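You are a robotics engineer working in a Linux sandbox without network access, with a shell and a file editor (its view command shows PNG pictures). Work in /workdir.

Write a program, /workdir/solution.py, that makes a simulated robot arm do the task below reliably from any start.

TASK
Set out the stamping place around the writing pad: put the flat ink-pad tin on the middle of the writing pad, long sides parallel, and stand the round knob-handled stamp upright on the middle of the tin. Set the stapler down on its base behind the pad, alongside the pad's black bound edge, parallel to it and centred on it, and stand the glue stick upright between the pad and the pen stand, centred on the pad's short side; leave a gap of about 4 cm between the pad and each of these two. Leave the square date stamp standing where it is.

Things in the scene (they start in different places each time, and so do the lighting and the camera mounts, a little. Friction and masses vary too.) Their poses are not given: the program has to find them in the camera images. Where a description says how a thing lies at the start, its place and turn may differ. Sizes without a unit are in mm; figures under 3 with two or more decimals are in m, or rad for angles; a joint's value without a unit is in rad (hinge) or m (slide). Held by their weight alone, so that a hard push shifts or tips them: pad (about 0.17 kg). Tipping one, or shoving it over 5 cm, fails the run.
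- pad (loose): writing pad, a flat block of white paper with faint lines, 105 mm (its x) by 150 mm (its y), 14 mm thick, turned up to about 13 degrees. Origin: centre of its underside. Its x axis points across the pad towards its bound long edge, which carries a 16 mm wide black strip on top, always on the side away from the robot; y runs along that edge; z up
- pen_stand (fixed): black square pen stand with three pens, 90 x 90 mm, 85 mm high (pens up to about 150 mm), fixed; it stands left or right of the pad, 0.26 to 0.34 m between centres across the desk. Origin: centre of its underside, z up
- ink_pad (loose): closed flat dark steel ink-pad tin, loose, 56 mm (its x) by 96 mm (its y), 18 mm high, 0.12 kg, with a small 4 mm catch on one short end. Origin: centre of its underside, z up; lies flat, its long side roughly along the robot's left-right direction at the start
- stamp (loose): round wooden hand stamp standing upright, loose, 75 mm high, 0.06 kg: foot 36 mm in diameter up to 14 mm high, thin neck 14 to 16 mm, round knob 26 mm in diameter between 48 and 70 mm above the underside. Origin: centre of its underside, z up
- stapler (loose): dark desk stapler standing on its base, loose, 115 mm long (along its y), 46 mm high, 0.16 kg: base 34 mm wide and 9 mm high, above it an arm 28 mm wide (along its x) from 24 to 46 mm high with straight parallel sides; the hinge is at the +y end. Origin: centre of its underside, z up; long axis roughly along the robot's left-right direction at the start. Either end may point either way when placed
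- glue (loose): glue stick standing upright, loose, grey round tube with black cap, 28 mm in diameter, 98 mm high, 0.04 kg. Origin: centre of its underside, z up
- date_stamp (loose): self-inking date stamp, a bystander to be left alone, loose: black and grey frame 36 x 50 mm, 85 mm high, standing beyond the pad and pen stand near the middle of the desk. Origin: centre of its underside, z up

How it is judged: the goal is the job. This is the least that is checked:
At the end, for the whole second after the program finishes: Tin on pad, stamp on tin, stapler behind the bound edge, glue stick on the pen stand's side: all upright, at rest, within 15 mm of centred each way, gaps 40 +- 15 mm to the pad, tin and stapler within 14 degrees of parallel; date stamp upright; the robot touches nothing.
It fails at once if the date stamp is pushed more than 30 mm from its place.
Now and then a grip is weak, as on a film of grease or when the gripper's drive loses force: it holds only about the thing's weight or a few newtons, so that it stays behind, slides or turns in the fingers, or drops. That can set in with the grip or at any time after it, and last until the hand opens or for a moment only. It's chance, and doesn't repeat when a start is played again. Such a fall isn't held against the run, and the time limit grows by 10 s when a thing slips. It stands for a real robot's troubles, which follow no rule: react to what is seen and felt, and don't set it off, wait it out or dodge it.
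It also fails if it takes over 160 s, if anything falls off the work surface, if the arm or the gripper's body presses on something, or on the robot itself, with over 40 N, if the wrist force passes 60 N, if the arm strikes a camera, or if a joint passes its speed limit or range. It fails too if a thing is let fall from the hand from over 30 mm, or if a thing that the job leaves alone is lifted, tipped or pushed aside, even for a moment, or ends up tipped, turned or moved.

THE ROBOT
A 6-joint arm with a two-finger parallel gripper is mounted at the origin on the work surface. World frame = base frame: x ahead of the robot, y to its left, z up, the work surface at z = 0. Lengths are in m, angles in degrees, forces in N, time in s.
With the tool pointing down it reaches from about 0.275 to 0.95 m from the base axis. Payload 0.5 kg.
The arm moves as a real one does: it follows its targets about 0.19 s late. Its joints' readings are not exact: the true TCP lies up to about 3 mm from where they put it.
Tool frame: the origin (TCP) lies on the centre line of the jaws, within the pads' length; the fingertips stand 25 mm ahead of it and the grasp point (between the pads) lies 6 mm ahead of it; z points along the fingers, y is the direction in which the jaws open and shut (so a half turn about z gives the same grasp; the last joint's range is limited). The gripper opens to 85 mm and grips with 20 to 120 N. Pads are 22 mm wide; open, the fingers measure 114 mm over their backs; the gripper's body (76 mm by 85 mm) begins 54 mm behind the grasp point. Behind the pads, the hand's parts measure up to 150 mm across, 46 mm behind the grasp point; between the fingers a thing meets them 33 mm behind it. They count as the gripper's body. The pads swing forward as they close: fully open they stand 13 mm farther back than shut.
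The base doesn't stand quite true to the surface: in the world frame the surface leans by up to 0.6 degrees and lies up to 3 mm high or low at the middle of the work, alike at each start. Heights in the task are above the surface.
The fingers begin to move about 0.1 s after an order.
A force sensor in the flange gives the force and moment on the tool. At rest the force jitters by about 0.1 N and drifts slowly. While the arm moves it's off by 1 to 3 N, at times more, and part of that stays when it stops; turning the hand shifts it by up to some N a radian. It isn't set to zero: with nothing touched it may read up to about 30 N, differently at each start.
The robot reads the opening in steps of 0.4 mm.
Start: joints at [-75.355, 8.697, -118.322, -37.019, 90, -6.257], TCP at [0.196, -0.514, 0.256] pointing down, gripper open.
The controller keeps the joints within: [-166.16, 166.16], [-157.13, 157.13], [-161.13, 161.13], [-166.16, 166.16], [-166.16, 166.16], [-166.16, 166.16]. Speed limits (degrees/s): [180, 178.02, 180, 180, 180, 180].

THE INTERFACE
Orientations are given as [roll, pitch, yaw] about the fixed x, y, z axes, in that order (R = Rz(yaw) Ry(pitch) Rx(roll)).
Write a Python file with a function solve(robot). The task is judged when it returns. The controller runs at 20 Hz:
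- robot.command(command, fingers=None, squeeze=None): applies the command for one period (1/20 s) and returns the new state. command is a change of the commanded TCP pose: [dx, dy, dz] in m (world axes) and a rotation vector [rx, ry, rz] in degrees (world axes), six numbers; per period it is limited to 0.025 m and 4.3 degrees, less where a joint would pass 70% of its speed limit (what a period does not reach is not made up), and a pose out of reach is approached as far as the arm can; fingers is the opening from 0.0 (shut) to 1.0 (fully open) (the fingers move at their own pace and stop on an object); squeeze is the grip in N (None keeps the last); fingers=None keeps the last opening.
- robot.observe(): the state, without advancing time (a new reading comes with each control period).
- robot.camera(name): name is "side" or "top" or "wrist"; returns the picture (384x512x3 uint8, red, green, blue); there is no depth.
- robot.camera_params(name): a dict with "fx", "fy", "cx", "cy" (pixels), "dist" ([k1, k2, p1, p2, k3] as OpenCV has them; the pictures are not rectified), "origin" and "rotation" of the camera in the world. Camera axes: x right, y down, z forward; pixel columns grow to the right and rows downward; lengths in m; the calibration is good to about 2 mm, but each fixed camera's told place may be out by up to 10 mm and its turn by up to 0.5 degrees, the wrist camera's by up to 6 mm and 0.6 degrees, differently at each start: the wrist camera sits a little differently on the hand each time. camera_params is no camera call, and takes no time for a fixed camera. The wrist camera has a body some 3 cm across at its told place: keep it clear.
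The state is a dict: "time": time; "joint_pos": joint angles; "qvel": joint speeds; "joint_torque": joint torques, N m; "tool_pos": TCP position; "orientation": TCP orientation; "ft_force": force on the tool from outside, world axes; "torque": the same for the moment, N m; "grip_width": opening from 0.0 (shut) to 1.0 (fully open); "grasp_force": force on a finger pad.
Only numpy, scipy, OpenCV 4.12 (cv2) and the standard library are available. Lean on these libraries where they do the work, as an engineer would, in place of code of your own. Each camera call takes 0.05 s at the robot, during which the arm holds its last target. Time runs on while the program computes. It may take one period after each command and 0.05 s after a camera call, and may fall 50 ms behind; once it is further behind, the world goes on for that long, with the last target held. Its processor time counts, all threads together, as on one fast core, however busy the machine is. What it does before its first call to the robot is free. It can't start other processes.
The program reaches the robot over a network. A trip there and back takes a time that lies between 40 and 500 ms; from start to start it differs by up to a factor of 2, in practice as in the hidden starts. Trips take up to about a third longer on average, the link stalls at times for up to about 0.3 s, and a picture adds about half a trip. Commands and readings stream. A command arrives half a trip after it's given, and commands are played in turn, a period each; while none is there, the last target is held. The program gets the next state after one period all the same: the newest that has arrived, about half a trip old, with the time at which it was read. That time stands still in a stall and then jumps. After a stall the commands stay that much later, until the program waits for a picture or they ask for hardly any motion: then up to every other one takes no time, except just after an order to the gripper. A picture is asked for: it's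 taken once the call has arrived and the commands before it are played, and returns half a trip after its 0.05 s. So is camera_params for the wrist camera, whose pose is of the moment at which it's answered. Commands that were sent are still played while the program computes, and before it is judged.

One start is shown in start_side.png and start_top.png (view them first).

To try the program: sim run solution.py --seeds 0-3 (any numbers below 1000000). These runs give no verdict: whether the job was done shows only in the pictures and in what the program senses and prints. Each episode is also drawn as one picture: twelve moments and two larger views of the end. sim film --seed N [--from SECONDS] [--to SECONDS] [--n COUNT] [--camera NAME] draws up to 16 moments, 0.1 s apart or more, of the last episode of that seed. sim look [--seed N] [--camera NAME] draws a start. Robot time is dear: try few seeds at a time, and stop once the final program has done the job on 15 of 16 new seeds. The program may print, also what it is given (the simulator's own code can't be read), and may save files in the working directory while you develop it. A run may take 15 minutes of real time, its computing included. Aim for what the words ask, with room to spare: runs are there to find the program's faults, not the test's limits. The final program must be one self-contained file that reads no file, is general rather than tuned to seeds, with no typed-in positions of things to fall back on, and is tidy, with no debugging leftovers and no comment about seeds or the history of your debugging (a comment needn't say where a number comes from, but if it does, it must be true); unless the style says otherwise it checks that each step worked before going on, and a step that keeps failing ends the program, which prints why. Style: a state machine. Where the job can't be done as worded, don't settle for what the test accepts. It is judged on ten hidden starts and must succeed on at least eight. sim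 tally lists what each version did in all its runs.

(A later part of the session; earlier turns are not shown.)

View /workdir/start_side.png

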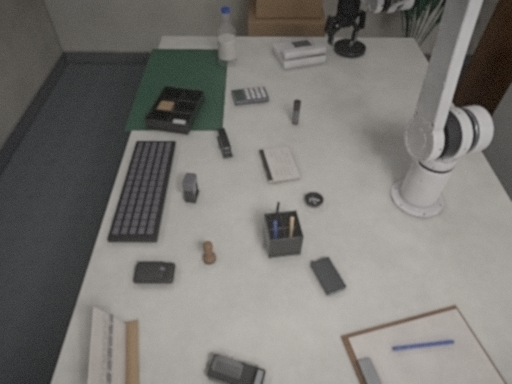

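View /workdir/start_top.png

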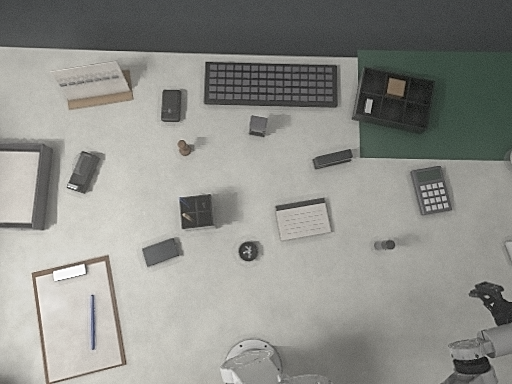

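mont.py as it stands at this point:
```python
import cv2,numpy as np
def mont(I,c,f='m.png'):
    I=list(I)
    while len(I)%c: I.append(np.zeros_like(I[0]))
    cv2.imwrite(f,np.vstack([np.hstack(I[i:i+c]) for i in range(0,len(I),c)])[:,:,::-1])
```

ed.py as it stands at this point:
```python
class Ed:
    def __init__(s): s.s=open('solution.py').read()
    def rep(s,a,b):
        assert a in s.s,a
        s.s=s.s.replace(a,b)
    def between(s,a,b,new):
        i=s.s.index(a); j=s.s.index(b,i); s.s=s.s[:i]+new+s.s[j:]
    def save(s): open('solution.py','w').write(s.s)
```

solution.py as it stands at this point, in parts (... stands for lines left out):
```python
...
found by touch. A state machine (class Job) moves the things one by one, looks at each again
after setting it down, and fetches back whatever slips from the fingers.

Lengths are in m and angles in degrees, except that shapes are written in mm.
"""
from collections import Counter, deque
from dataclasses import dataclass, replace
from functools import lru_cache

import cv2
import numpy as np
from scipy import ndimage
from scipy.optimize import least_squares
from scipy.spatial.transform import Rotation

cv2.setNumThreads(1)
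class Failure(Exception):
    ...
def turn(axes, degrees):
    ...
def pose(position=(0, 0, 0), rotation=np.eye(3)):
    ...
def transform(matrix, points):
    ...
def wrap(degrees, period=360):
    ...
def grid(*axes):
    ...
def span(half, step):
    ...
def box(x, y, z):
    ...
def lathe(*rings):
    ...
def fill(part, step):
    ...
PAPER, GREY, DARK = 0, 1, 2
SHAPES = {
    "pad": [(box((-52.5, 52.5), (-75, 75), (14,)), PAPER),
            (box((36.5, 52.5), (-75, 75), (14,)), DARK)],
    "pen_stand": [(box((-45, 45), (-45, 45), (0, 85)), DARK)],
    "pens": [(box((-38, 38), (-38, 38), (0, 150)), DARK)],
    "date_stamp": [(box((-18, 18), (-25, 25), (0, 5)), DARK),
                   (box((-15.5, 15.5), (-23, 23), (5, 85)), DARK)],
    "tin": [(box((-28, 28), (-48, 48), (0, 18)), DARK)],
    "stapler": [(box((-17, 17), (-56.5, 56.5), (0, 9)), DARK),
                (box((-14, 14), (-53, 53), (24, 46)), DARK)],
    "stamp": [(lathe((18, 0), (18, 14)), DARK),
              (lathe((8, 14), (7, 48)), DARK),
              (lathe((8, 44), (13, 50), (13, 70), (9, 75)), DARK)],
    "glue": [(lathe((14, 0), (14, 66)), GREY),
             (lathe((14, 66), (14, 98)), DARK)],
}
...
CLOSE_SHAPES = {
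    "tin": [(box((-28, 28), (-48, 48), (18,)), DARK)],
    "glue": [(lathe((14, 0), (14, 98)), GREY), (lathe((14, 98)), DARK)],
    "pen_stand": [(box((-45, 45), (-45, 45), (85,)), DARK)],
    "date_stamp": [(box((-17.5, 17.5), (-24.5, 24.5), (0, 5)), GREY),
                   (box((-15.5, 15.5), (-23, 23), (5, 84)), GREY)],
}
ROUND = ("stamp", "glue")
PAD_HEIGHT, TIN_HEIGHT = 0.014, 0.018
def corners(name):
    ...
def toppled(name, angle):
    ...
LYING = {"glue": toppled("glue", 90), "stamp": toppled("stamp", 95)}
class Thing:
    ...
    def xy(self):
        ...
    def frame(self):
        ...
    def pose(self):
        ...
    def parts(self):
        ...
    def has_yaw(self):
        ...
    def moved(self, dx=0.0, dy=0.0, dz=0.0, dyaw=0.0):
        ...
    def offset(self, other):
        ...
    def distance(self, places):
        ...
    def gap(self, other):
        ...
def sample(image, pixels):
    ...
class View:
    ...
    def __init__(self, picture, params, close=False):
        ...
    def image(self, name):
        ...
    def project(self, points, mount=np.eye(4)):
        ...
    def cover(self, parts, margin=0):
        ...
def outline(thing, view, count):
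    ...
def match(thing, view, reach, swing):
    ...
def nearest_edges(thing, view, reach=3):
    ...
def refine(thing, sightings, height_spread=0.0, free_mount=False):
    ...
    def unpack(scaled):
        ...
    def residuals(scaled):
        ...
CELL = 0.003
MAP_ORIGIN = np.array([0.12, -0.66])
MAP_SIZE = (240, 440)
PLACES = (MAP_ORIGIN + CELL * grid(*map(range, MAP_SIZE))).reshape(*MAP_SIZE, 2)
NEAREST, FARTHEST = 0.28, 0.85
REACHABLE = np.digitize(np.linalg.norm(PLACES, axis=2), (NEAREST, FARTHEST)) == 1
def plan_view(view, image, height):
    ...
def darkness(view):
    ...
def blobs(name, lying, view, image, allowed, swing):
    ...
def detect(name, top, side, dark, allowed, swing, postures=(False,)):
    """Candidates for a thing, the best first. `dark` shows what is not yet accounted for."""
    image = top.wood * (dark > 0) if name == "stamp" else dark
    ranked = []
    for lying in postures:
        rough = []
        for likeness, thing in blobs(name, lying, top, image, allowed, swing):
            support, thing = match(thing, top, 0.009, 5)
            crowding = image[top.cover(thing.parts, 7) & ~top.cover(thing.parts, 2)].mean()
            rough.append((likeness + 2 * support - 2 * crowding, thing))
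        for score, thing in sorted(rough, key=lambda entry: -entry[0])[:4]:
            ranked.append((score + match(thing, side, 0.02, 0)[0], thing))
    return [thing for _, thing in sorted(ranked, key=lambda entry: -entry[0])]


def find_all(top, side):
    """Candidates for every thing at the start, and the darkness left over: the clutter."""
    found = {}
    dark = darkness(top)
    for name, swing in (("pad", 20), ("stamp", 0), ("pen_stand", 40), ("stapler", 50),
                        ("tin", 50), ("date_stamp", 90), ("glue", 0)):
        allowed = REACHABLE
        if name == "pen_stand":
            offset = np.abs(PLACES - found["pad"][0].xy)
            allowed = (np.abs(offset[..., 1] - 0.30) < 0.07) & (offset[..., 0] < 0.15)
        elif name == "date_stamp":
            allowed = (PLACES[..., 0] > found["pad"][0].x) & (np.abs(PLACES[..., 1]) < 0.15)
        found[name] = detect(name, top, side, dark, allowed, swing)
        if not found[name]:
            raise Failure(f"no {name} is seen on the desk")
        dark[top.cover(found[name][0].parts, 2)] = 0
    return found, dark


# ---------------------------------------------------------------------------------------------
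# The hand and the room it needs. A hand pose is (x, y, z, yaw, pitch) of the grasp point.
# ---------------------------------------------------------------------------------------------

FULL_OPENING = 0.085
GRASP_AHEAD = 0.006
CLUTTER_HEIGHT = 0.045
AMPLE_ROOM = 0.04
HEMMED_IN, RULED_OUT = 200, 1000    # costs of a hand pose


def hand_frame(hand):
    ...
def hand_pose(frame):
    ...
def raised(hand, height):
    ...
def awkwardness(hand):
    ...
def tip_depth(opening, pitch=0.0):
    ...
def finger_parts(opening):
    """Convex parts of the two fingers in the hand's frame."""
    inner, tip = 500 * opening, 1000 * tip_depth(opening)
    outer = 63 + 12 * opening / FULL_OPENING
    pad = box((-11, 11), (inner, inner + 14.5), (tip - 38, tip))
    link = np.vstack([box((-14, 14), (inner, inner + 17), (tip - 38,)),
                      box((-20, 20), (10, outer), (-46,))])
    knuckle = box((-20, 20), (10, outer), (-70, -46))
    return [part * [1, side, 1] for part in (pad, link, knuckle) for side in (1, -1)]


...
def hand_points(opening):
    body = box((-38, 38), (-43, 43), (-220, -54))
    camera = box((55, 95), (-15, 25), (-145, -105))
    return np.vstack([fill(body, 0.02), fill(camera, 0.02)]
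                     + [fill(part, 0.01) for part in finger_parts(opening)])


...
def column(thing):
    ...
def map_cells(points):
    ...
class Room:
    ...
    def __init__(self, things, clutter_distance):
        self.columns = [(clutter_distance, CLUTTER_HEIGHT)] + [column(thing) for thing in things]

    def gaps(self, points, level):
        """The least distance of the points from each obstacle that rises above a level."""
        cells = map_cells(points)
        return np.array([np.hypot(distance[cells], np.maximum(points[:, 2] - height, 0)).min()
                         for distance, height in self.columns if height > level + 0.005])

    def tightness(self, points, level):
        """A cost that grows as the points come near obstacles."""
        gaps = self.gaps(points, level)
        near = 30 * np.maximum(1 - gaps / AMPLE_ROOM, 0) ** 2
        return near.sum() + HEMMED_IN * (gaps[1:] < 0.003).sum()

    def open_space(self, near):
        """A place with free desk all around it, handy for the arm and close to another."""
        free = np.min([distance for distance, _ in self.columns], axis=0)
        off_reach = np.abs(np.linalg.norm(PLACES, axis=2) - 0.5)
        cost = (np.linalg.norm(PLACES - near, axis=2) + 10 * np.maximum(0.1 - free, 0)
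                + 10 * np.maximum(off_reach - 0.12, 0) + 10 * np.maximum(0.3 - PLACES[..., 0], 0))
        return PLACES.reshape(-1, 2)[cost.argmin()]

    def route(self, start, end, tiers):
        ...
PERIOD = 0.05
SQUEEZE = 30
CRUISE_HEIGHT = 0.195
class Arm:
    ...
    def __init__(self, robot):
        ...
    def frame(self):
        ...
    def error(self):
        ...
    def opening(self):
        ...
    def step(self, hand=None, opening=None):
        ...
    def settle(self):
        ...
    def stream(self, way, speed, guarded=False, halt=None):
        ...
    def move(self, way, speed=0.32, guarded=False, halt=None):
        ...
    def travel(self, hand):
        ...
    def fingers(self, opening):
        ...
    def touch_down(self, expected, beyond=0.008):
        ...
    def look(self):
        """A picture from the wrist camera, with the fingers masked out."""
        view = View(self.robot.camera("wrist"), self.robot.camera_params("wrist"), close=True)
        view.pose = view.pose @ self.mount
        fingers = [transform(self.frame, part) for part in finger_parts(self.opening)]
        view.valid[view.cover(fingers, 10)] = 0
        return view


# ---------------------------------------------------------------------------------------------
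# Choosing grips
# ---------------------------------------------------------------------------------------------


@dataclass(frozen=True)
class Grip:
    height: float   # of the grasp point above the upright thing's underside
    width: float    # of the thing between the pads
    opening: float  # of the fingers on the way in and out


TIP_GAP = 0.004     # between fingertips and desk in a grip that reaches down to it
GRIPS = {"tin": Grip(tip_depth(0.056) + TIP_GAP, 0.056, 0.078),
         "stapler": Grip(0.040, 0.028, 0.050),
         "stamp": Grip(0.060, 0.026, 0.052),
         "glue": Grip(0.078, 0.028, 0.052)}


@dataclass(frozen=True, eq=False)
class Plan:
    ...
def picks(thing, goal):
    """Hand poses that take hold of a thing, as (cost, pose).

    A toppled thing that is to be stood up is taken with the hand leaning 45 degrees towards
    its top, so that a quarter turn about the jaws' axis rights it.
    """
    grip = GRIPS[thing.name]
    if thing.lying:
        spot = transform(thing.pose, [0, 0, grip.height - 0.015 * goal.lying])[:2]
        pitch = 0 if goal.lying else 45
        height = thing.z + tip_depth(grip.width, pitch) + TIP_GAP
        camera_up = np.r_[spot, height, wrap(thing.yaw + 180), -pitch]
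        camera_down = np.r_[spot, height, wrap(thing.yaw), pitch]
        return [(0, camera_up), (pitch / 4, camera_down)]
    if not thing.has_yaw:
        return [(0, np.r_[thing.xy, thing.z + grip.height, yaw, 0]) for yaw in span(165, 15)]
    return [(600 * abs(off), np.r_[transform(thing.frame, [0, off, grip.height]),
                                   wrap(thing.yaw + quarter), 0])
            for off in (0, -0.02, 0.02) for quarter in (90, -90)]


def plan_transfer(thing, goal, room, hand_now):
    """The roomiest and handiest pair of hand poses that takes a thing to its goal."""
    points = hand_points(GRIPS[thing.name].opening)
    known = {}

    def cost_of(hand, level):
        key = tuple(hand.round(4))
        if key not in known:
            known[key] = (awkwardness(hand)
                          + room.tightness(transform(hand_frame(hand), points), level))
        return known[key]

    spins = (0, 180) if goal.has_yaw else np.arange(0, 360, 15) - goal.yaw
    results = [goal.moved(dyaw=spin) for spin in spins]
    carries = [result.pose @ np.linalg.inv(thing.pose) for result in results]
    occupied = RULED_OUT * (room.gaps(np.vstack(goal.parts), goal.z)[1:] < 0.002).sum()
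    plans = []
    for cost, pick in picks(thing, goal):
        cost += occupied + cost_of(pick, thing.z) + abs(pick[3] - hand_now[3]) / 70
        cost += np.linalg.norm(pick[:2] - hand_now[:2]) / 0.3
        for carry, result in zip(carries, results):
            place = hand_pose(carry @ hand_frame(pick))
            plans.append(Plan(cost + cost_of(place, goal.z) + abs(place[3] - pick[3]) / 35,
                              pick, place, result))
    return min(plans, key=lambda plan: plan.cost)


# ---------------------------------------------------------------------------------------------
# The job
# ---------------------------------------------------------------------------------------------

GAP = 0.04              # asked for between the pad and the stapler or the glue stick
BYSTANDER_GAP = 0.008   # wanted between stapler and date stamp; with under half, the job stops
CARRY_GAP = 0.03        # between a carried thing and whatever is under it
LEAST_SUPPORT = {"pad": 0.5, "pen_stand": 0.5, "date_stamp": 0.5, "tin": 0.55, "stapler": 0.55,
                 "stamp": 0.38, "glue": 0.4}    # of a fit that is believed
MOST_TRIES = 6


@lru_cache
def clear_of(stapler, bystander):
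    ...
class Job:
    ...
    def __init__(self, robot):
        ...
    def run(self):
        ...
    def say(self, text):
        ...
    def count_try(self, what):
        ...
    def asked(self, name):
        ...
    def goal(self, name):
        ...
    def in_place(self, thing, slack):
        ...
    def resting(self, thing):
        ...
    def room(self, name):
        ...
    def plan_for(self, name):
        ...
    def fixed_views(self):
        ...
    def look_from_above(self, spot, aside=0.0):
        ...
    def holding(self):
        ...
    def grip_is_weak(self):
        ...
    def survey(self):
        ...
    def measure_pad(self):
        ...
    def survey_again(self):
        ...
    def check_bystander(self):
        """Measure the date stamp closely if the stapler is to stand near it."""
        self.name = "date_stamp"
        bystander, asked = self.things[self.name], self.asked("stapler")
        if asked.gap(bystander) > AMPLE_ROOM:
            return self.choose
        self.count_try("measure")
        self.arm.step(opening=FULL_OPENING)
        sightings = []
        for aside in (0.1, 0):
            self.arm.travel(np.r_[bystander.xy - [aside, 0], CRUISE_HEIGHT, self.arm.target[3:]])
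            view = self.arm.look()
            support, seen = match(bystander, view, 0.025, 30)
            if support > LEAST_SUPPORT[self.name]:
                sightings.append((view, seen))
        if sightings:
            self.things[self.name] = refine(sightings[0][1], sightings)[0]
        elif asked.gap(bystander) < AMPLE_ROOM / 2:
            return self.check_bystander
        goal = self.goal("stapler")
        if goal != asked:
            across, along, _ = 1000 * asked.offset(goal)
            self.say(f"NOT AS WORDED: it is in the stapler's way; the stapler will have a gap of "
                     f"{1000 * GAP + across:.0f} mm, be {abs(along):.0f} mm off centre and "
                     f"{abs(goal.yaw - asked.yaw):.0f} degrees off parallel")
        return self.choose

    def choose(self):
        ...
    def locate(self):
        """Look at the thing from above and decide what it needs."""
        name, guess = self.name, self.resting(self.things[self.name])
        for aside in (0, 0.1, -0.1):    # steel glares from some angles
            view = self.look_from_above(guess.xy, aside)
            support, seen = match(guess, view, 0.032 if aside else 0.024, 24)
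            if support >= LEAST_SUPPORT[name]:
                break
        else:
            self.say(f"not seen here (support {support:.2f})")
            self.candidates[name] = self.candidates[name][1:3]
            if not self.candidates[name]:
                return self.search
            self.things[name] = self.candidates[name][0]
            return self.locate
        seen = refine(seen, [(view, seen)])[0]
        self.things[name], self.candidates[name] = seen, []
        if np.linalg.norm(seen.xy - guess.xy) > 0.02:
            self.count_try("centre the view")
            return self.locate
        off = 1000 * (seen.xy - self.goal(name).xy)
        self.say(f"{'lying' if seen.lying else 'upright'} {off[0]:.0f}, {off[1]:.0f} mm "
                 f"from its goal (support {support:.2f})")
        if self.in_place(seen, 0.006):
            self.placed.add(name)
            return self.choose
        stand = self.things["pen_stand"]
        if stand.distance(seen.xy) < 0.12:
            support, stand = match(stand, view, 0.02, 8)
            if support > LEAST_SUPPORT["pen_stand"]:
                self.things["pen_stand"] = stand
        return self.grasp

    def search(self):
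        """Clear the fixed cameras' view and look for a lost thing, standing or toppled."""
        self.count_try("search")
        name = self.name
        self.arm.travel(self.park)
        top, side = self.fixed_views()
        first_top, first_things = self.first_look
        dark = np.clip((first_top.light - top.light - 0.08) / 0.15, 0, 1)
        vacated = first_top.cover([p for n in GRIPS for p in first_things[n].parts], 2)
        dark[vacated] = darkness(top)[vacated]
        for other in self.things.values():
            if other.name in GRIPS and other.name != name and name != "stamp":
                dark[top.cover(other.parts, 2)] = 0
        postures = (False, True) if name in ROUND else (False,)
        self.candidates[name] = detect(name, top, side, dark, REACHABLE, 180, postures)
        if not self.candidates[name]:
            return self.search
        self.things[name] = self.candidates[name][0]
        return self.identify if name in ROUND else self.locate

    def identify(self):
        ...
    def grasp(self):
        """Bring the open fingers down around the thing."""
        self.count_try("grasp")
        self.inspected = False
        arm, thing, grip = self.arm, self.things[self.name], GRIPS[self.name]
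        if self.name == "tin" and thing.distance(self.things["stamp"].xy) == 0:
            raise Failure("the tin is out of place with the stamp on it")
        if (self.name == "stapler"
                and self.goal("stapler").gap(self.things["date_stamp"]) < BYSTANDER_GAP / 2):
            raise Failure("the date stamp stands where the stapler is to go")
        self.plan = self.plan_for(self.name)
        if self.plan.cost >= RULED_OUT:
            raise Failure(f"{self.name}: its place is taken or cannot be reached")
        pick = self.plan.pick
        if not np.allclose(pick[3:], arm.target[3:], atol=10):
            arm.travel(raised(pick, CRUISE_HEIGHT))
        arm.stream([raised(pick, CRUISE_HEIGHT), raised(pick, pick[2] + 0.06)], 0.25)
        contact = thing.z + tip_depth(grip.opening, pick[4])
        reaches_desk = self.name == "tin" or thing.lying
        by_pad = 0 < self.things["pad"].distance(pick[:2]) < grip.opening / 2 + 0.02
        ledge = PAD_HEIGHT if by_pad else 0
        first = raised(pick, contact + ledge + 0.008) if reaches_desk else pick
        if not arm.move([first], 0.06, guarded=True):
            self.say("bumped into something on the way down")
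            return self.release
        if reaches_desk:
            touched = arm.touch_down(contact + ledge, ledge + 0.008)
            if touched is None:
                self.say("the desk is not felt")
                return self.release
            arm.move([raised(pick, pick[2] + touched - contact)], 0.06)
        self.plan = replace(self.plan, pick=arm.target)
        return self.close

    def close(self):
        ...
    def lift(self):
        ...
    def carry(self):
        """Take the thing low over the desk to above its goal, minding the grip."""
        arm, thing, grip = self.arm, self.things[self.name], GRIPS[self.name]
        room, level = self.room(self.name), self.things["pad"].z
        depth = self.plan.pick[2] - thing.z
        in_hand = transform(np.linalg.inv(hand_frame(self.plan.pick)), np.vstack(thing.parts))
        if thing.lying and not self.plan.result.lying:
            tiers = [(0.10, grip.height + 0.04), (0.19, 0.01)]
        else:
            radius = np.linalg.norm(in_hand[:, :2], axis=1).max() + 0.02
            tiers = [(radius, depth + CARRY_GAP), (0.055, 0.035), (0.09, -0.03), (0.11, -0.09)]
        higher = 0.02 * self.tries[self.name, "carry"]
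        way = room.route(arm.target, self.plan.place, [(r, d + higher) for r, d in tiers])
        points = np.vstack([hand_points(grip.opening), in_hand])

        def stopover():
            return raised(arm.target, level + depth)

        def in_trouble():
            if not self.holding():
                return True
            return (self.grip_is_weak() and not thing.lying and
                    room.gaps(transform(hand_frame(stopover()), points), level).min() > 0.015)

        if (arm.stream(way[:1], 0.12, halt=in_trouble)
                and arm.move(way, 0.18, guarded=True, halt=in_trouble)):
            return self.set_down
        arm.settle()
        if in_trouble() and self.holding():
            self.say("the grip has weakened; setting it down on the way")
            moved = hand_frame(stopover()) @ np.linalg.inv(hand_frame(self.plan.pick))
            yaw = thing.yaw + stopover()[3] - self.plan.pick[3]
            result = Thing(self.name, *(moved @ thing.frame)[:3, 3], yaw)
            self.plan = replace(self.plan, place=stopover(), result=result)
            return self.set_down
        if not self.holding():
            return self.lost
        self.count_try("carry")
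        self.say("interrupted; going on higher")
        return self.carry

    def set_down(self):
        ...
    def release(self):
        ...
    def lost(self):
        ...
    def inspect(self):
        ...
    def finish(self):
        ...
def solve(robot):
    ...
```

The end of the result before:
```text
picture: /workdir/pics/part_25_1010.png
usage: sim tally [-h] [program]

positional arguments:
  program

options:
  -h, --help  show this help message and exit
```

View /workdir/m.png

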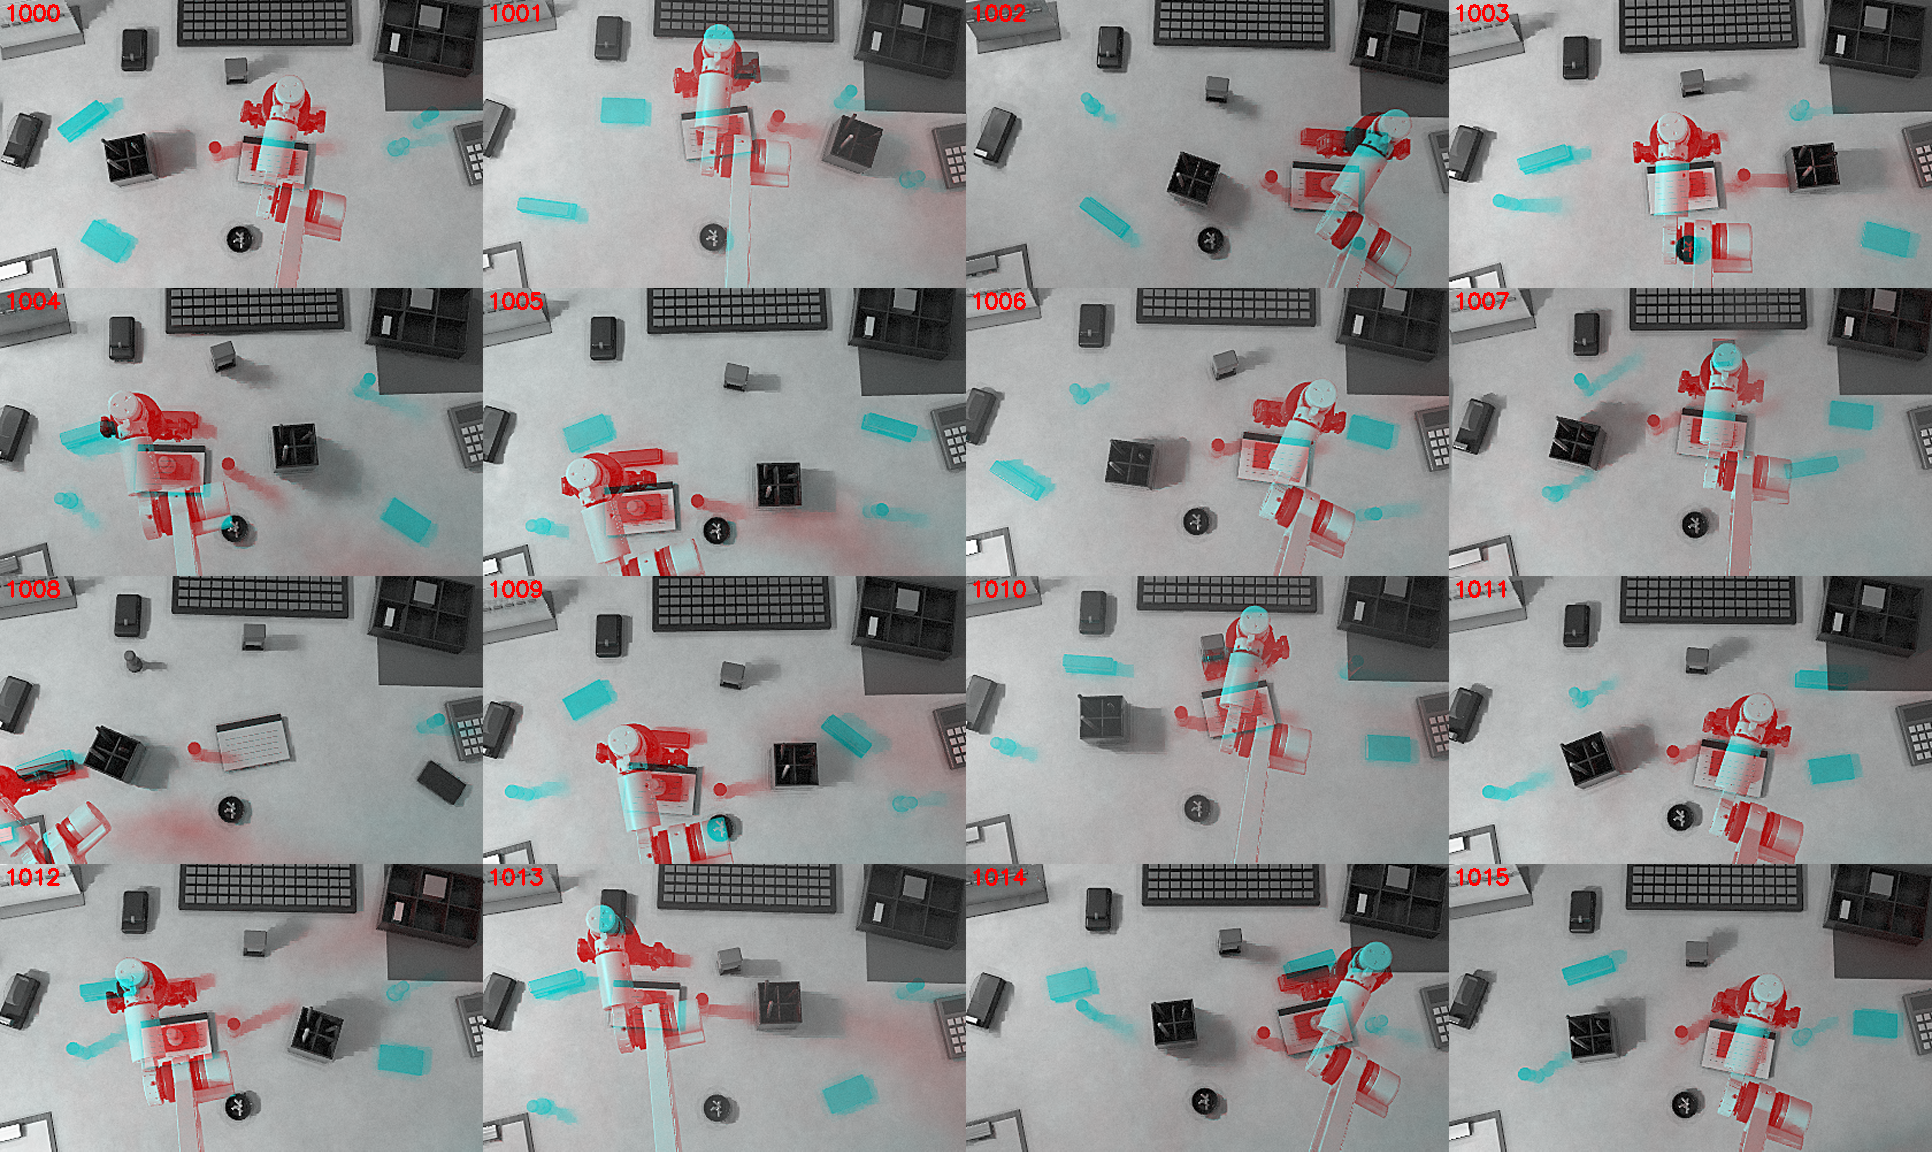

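```bash
cd /workdir && grep -A1 -E '^seed 10[01][0-9]: ' final.log | grep -oE "^seed [0-9]+|wrist_N.*" | paste - - ; awk '/^seed 1011: /,/^seed 1012: /' final.log;  awk '/^seed 1007: /,/^seed 1008: /' final.log | head -12
```

View /workdir/pics/part_25_1010.png

```text
seed 1000	wrist_N': 20.2, 'joint_speed': 0.37}
seed 1001	wrist_N': 12.92, 'joint_speed': 0.37}
seed 1002	wrist_N': 14.15, 'joint_speed': 0.37}
seed 1003	wrist_N': 17.02, 'joint_speed': 0.37}
seed 1004	wrist_N': 24.69, 'joint_speed': 0.38}
seed 1005	wrist_N': 15.44, 'joint_speed': 0.38}
seed 1006	wrist_N': 13.65, 'joint_speed': 0.37}
seed 1007	wrist_N': 21.18, 'joint_speed': 0.51}
seed 1008	wrist_N': 22.35, 'joint_speed': 0.38}
seed 1009	wrist_N': 14.38, 'joint_speed': 0.52}
seed 1010	wrist_N': 15.7, 'joint_speed': 0.38}
seed 1011	wrist_N': 30.3, 'joint_speed': 0.38}
seed 1012	wrist_N': 16.04, 'joint_speed': 0.37}
seed 1013	wrist_N': 19.47, 'joint_speed': 0.37}
seed 1014	wrist_N': 12.24, 'joint_speed': 0.37}
seed 1015	wrist_N': 9.31, 'joint_speed': 0.37}
seed 1011: ran (93.22 s, 2.12 s of it while the program computed)
  peaks (forces smoothed over 0.04 s; joint_speed as a share of its limit): {'wrist_N': 30.3, 'joint_speed': 0.38}
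  printed:
       0.0 s  pad: survey
       0.0 s  pad: measure_pad
      14.2 s  pad: check_bystander
      14.2 s  date_stamp: choose
      16.0 s  tin: locate
      16.0 s  tin: upright -0, -223 mm from its goal (support 0.78)
      16.0 s  tin: grasp
      22.4 s  tin: close
      23.1 s  tin: lift
      24.1 s  tin: carry
      26.9 s  tin: set_down
      31.3 s  tin: release
      33.8 s  tin: locate
      33.8 s  tin: upright 1, -1 mm from its goal (support 0.81)
      33.8 s  tin: choose
      36.4 s  stamp: locate
      36.4 s  stamp: upright 154, 347 mm from its goal (support 0.70)
      36.4 s  stamp: grasp
      39.1 s  stamp: close
      39.9 s  stamp: lift
      40.8 s  stamp: carry
      44.4 s  stamp: set_down
      48.8 s  stamp: release
      51.1 s  stamp: locate
      51.1 s  stamp: upright 0, -1 mm from its goal (support 0.85)
      51.1 s  stamp: choose
      54.0 s  glue: locate
      54.0 s  glue: upright -86, 376 mm from its goal (support 0.72)
      54.0 s  glue: grasp
      57.9 s  glue: close
      58.7 s  glue: lift
      59.8 s  glue: carry
      63.9 s  glue: set_down
      68.9 s  glue: release
      71.3 s  glue: locate
      71.3 s  glue: upright 2, -0 mm from its goal (support 0.72)
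      71.3 s  glue: choose
      73.6 s  stapler: locate
      73.6 s  stapler: upright 98, -189 mm from its goal (support 0.79)
      73.6 s  stapler: grasp
      76.2 s  stapler: close
      77.0 s  stapler: lift
      78.1 s  stapler: carry
      80.3 s  stapler: interrupted; going on higher
      80.3 s  stapler: carry
      82.0 s  stapler: set_down
      86.7 s  stapler: release
      89.2 s  stapler: locate
      89.2 s  stapler: upright 1, -1 mm from its goal (support 0.83)
      89.2 s  stapler: choose
      89.2 s  stapler: inspect
      91.7 s  pad: choose
      91.7 s  pad: finish
      91.7 s  pad: everything is in place
seed 1012: ran (92.69 s, 1.84 s of it while the program computed)
seed 1007: ran (97.32 s, 2.02 s of it while the program computed)
  peaks (forces smoothed over 0.04 s; joint_speed as a share of its limit): {'wrist_N': 21.18, 'joint_speed': 0.51}
  printed:
       0.0 s  pad: survey
       0.0 s  pad: measure_pad
      14.6 s  pad: check_bystander
      17.2 s  date_stamp: choose
      19.5 s  tin: locate
      19.5 s  tin: upright 43, -319 mm from its goal (support 0.79)
      19.5 s  tin: grasp
      26.2 s  tin: close
      27.0 s  tin: lift
```

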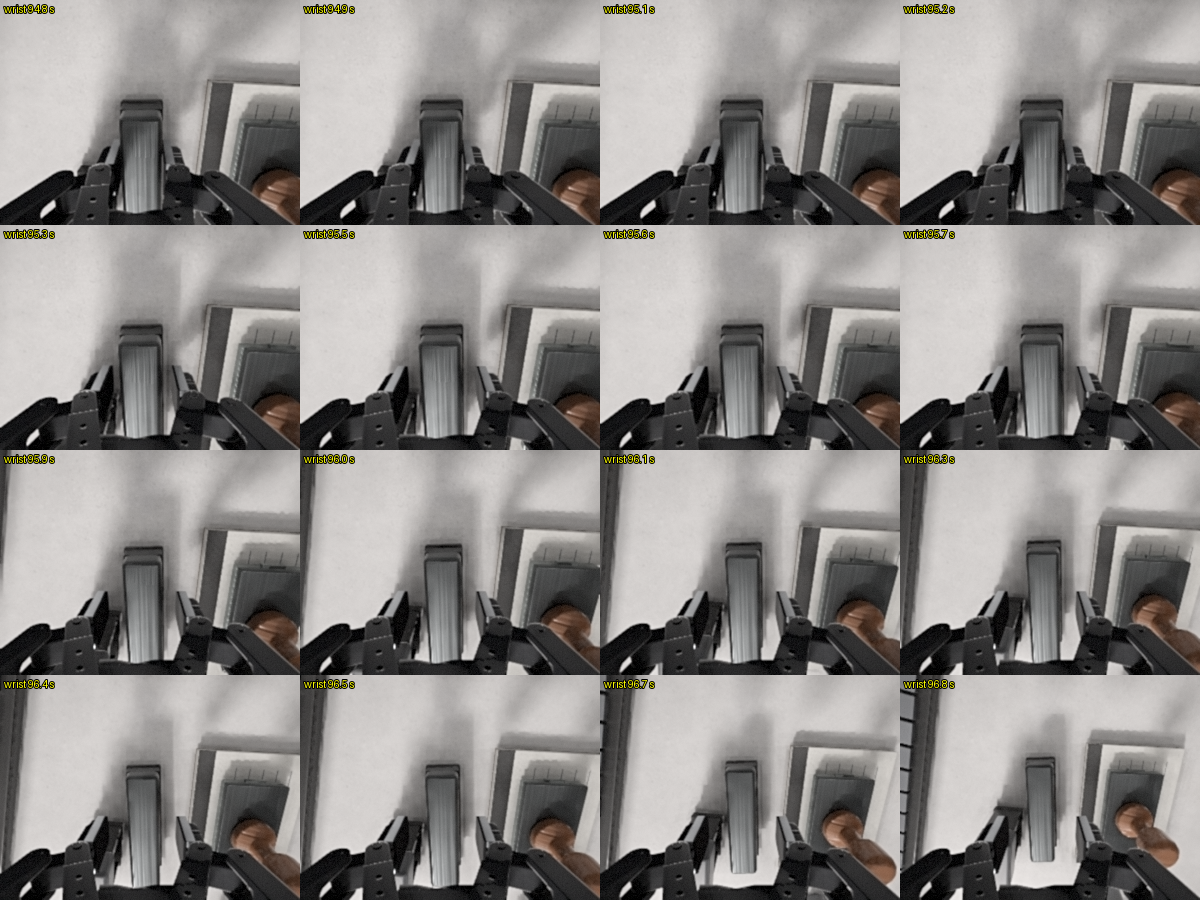

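```bash
cd /workdir && sim film --seed 1011 --from 78 --to 83 --n 12 --camera wrist; awk '/^seed 1007: /,/^seed 1008: /' final.log | grep -E 'carry|set_down|release'; awk '/^seed 1001: /,/^seed 1002: /' final.log | grep -E 'carry|set_down|release|grasp'; cp $(ls -t pics/part_*_1011.png | head -1) a.png
```

View /workdir/a.png

```text
picture: /workdir/pics/part_26_1011.png
      27.9 s  tin: carry
      31.2 s  tin: set_down
      35.6 s  tin: release
      45.3 s  glue: carry
      47.8 s  glue: set_down
      52.5 s  glue: release
      62.8 s  stamp: carry
      67.0 s  stamp: set_down
      71.9 s  stamp: release
      80.6 s  stapler: carry
      83.8 s  stapler: set_down
      90.7 s  stapler: release
      19.6 s  tin: grasp
      27.3 s  tin: carry
      29.9 s  tin: set_down
      34.5 s  tin: release
      39.6 s  stamp: grasp
      44.1 s  stamp: carry
      48.3 s  stamp: set_down
      52.7 s  stamp: release
      57.5 s  stapler: grasp
      62.1 s  stapler: carry
      66.3 s  stapler: set_down
      73.7 s  stapler: release
      79.0 s  glue: grasp
      83.4 s  glue: carry
      85.8 s  glue: set_down
      90.4 s  glue: release
```

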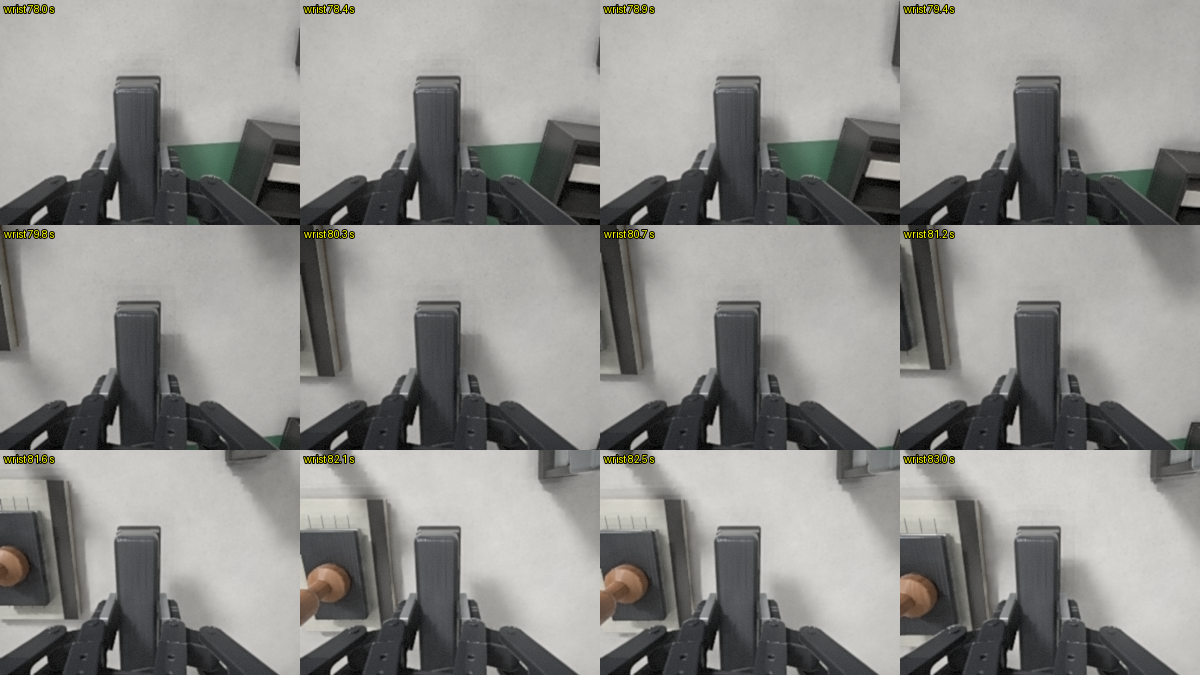

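```bash
cd /workdir && cat > ba2.py <<'E'
import subprocess,sys,cv2,numpy as np,re
from mont import mont
I=[]
cam=sys.argv[1]
for a in sys.argv[2:]:
    s,t=a.split(':')
    o=subprocess.run(f'sim film --seed {s} --from 0 --to {t} --n 2 --camera {cam}',shell=True,capture_output=True,text=True).stdout
    im=cv2.imread(o.split()[-1]); A,B=im[:,:600],im[:,600:]
    g=lambda x:cv2.cvtColor(x,cv2.COLOR_BGR2GRAY)
    C=np.dstack([g(A),g(B),g(B)]); C=C[160:270,200:330] if cam=='side' else C[115:225,240:370]
    C=cv2.resize(C,None,fx=4,fy=4,interpolation=cv2.INTER_CUBIC); cv2.putText(C,a,(4,20),0,0.7,(255,0,0),2); I.append(C)
mont(I,3)
E
python3 ba2.py side 1001:95.5 1007:97.3 1010:101.5 1001:74.3 1007:91.3 1010:95.6
```

View /workdir/m.png

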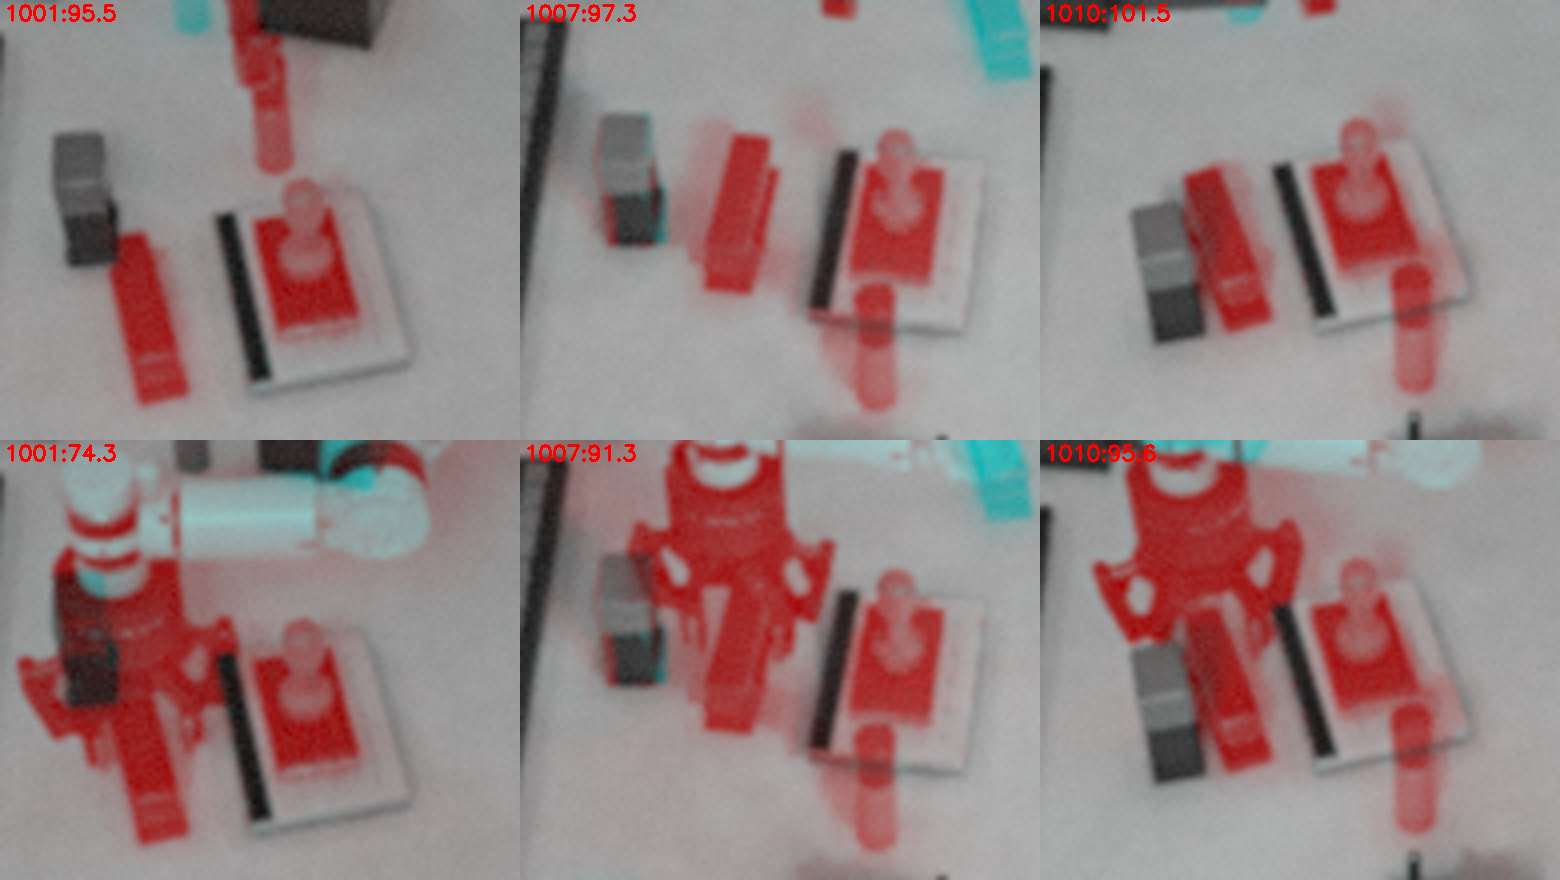

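```bash
cd /workdir && sed -i 's/C\[160:270,200:330\]/C[150:250,205:305]/; s/mont(I,3)/mont(I,4)/' ba2.py; python3 ba2.py side 1007:83.5 1007:86 1007:88 1007:89.5 1007:90.6 1007:91.0 1007:91.4 1007:92.2; sim film --seed 1007 --from 15 --to 17.2 --n 6 --camera wrist;  cp $(ls -t pics/part_*_1007.png | head -1) a.png
```

View /workdir/m.png

View /workdir/a.png

```text
picture: /workdir/pics/part_41_1007.png
```

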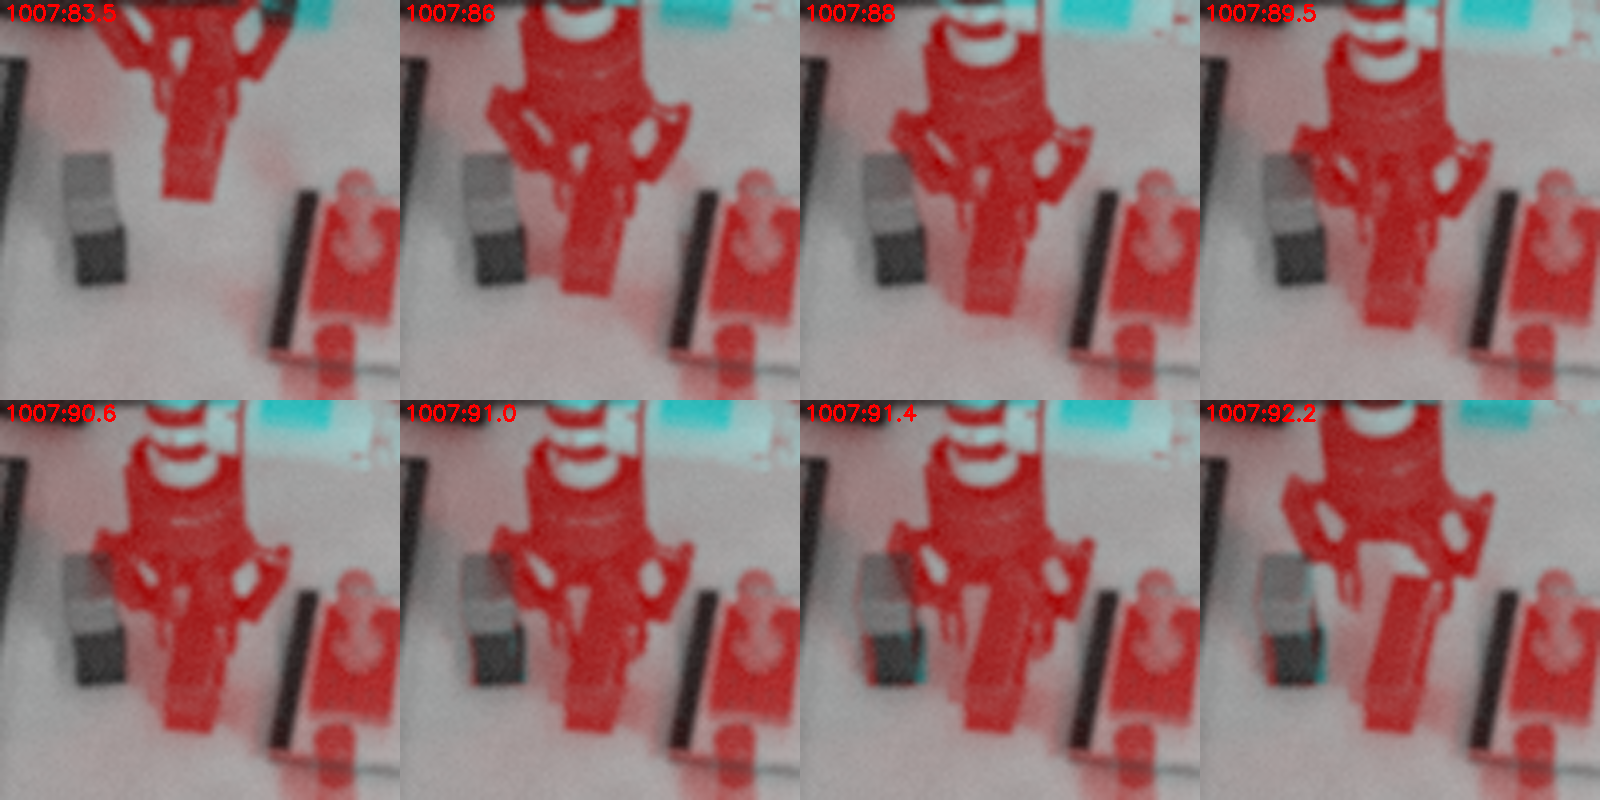

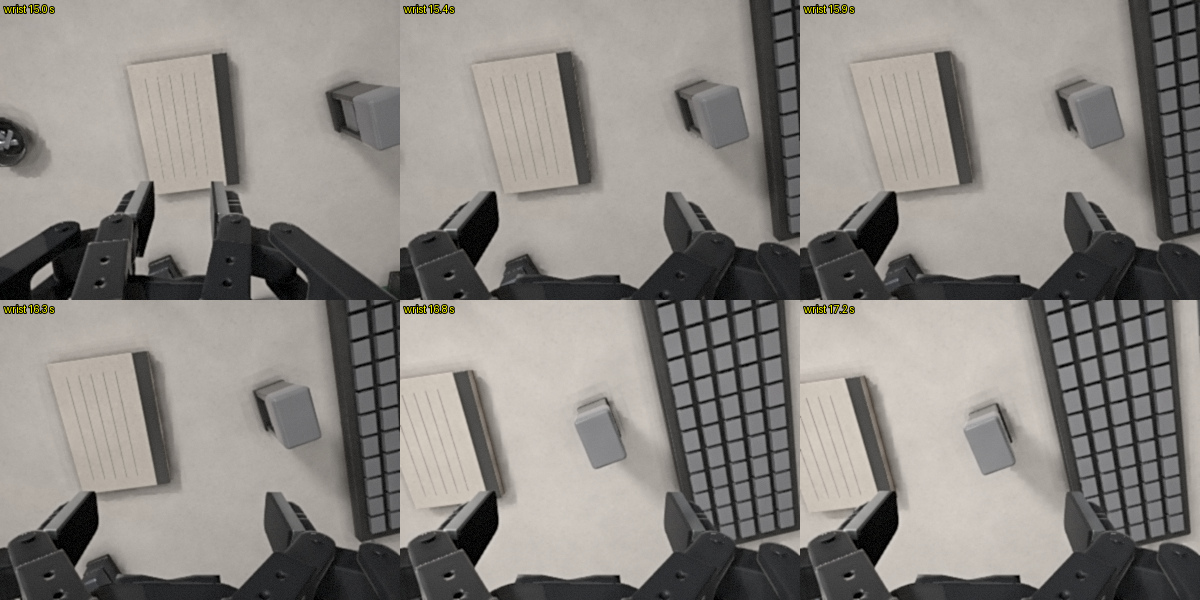

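```bash
cd /workdir && cat > e17.py <<'E'
from ed import Ed
e=Ed()
e.rep("from functools import lru_cache\n","from functools import lru_cache\nfrom itertools import combinations, product\n")
e.rep('''    """Candidates for a thing, the best first. `dark` shows what is not yet accounted for."""
''','''    """Candidates for a thing as (score, thing), the best first.

    `dark` shows what is not yet accounted for.
    """
''')
e.rep("    return [thing for _, thing in sorted(ranked, key=lambda entry: -entry[0])]","    return sorted(ranked, key=lambda entry: -entry[0])")
e.between("def find_all(","\n\n# -----",'''def find_all(top, side):
    """Candidates for every thing at the start, and the darkness left over: the clutter.

    The stapler and the tin look alike from afar, so the best pair of the two is chosen.
    """
    found = {}
    dark = darkness(top)
    for names, swing in ((["pad"], 20), (["stamp"], 0), (["pen_stand"], 40),
                         (["stapler", "tin"], 50), (["date_stamp"], 90), (["glue"], 0)):
        allowed = REACHABLE
        if names == ["pen_stand"]:
            offset = np.abs(PLACES - found["pad"][0].xy)
            allowed = (np.abs(offset[..., 1] - 0.30) < 0.07) & (offset[..., 0] < 0.15)
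        elif names == ["date_stamp"]:
            allowed = (PLACES[..., 0] > found["pad"][0].x) & (np.abs(PLACES[..., 1]) < 0.15)
        rankings = [detect(name, top, side, dark, allowed, swing) for name in names]
        choices = [choice for choice in product(*rankings)
                   if all(a.distance(b.xy) > 0.015 for (_, a), (_, b) in combinations(choice, 2))]
        if not choices:
            raise Failure(f"no {' or '.join(names)} is seen on the desk")
        best = max(choices, key=lambda choice: sum(score for score, _ in choice))
        for (_, thing), ranking in zip(best, rankings):
            found[thing.name] = [thing] + [other for _, other in ranking if other != thing]
            dark[top.cover(thing.parts, 2)] = 0
    return found, dark
''')
e.between("    outer = 63 + 12","    return [part * [1, side, 1]",'''    pad = box((-11, 11), (inner, inner + 14.5), (tip - 38, tip))
    elbow = box((-20, 20), (inner - 5, inner + 33), (tip - 46,))
    link = np.vstack([box((-20, 20), (inner, inner + 17), (tip - 36,)), elbow])
    knuckle = np.vstack([elbow, box((-20, 20), (0, 72), (-80,))])
''')
e.rep("fill(part, 0.01) for part in finger_parts","fill(part, 0.006) for part in finger_parts")
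e.rep('''+ [column(thing) for thing in things]
''','''+ [column(thing) for thing in things]
        self.touch_costs = np.array([0] + [RULED_OUT if thing.name == "date_stamp" else HEMMED_IN
                                           for thing in things])
''')
e.between('        """The least distance of the points','    def open_space','''        """The least distance of the points from each obstacle; endless if it is below a level."""
        cells = map_cells(points)
        return np.array([np.hypot(distance[cells], np.maximum(points[:, 2] - height, 0)).min()
                         if height > level + 0.005 else np.inf
                         for distance, height in self.columns])

    def tightness(self, points, level):
        """A cost that grows as the points come near obstacles."""
        gaps = self.gaps(points, level)
        near = 30 * np.maximum(1 - gaps / AMPLE_ROOM, 0) ** 2
        close = 0.1 * np.maximum(1 - gaps / 0.015, 0) ** 2 + (gaps < 0.003)
        return near.sum() + self.touch_costs @ close

''')
e.rep('"stapler": Grip(0.040, 0.028, 0.050)','"stapler": Grip(0.040, 0.028, 0.042)')
e.rep('''    its top, so that a quarter turn about the jaws' axis rights it.
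''','''    its top, so that a quarter turn about the jaws' axis rights it. The stapler may be taken
    near an end with the hand leaning outwards, which leaves room for a tall thing beside it.
''')
e.between("    return [(600 * abs(off)","\n\ndef plan_transfer",'''    holds = [(0, 0), (0.02, 0)] + [(0.035, 0), (0.035, 25)] * (thing.name == "stapler")
    return [(600 * off + lean / 3, np.r_[transform(thing.frame, [0, end * off, grip.height]),
                                         wrap(thing.yaw + 90 * facing), end * facing * lean])
            for off, lean in holds for end in (1, -1) for facing in (1, -1)]
''')
e.rep('"tin": 0.55, "stapler": 0.55,','"tin": 0.65, "stapler": 0.65,')
e.rep('''        if asked.gap(bystander) > AMPLE_ROOM:
''','''        if asked.gap(bystander) > 1.5 * AMPLE_ROOM:
''')
e.rep('''"""Measure the date stamp closely if the stapler is to stand near it."""''','''"""Measure the date stamp closely if the stapler or the hand is to come near it."""''')
e.rep("elif asked.gap(bystander) < AMPLE_ROOM / 2:","elif asked.gap(bystander) < AMPLE_ROOM:")
e.between("        for other in self.things.values():\n            if other.name in GRIPS","        if not self.candidates[name]:\n            return self.search\n        self.things[name] = self.candidates[name][0]\n        return self.identify",'''        for other in GRIPS:
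            doubted = self.candidates[other] and self.tries[name, "search"] > 1
            if other != name and name != "stamp" and not doubted:
                dark[top.cover(self.things[other].parts, 2)] = 0
        postures = (False, True) if name in ROUND else (False,)
        ranking = detect(name, top, side, dark, REACHABLE, 180, postures)
        self.candidates[name] = [thing for _, thing in ranking]
''')
e.rep('''raise Failure(f"{self.name}: its place is taken or cannot be reached")''','''raise Failure(f"{self.name}: its place is taken, or the hand has no room to get there")''')
e.rep('''            tiers = [(radius, depth + CARRY_GAP), (0.055, 0.035), (0.09, -0.03), (0.11, -0.09)]
''','''            lean = abs(np.sin(np.radians(self.plan.pick[4])))
            tiers = [(radius, depth + CARRY_GAP), (0.055, 0.035), (0.09, -0.03),
                     (0.11 + 0.14 * lean, -0.09 + 0.11 * lean)]
''')
e.save()
E
python3 e17.py; python3 - <<'E'
from solution import *
t=Thing('stapler',.6,0,0,0)
for c,h in picks(t,t): print(c,h.round(3),transform(hand_frame(h),[0,0,-.1]).round(3))
print(len(hand_points(.042)))
E
for s in 1001 1007 1010; do for c in top side; do p=$(sim look --seed $s --camera $c | grep -o '/[^ ]*png' | head -1); cp $p L/${c}_$s.png; done; done; python3 -c "
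import cv2;print(cv2.imread('L/top_1007.png').shape,cv2.imread('L/top_100.png').shape)"; cat t2.py | head -20
```

```text
0.0 [6.e-01 0.e+00 4.e-02 9.e+01 0.e+00] [0.6  0.   0.14]
0.0 [ 6.e-01  0.e+00  4.e-02 -9.e+01  0.e+00] [0.6  0.   0.14]
0.0 [6.e-01 0.e+00 4.e-02 9.e+01 0.e+00] [0.6  0.   0.14]
0.0 [ 6.e-01  0.e+00  4.e-02 -9.e+01  0.e+00] [0.6  0.   0.14]
12.0 [6.e-01 2.e-02 4.e-02 9.e+01 0.e+00] [0.6  0.02 0.14]
12.0 [ 6.e-01  2.e-02  4.e-02 -9.e+01  0.e+00] [0.6  0.02 0.14]
12.0 [ 6.e-01 -2.e-02  4.e-02  9.e+01  0.e+00] [ 0.6  -0.02  0.14]
12.0 [ 6.e-01 -2.e-02  4.e-02 -9.e+01  0.e+00] [ 0.6  -0.02  0.14]
21.000000000000004 [6.0e-01 3.5e-02 4.0e-02 9.0e+01 0.0e+00] [0.6   0.035 0.14 ]
21.000000000000004 [ 6.0e-01  3.5e-02  4.0e-02 -9.0e+01  0.0e+00] [0.6   0.035 0.14 ]
21.000000000000004 [ 6.0e-01 -3.5e-02  4.0e-02  9.0e+01  0.0e+00] [ 0.6   -0.035  0.14 ]
21.000000000000004 [ 6.0e-01 -3.5e-02  4.0e-02 -9.0e+01  0.0e+00] [ 0.6   -0.035  0.14 ]
29.333333333333336 [6.0e-01 3.5e-02 4.0e-02 9.0e+01 2.5e+01] [0.6   0.077 0.131]
29.333333333333336 [ 6.0e-01  3.5e-02  4.0e-02 -9.0e+01 -2.5e+01] [0.6   0.077 0.131]
29.333333333333336 [ 6.0e-01 -3.5e-02  4.0e-02  9.0e+01 -2.5e+01] [ 0.6   -0.077  0.131]
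29.333333333333336 [ 6.0e-01 -3.5e-02  4.0e-02 -9.0e+01  2.5e+01] [ 0.6   -0.077  0.131]
3132
(384, 512, 3) (384, 512, 3)
import pickle, solution as S
from show import *
np.set_printoptions(precision=1,suppress=True)
def views(sd):
    log,pics,marks=pickle.load(open(f'd/r{sd}.pk','rb'))
    m=[m for m in marks if m[0]==5][0]; v=View(*pics[5][1:3]); mount=np.linalg.inv(v.pose)@m[1]
    V=[]
    for n,im,p,st in pics:
        v=View(im,p,n=='wrist'); v.rgb=cv2.undistort(im,v.matrix,p['dist'])
        if n=='wrist': v.pose=v.pose@mount
        V.append(v)
    return V,marks
def fit(vs,th,hx,hy,z,free_z=False):
    p=np.array([0,0,0,hx,hy,z],float)
    for reach in (6,4,2):
        S.SHAPES['q']=[(box((-p[3],p[3]),(-p[4],p[4]),(p[5],)),DARK)]
        W=lambda p:replace(th,name='q').moved(p[0]/1e3,p[1]/1e3,0,p[2])
        M=[nearest_edges(W(p),v,reach) for v in vs]; p0=p.copy()
        f=lambda p:np.concatenate([((v.project(transform(W(p).pose,P*[p[3]/p0[3],p[4]/p0[4],p[5]/p0[5]]))-E)*N).sum(1) for v,(P,N,E) in zip(vs,M)]+[[(p[5]-z)*(0.01 if free_z else 100)]])
        p=least_squares(f,p,loss='soft_l1',f_scale=.4).x
```

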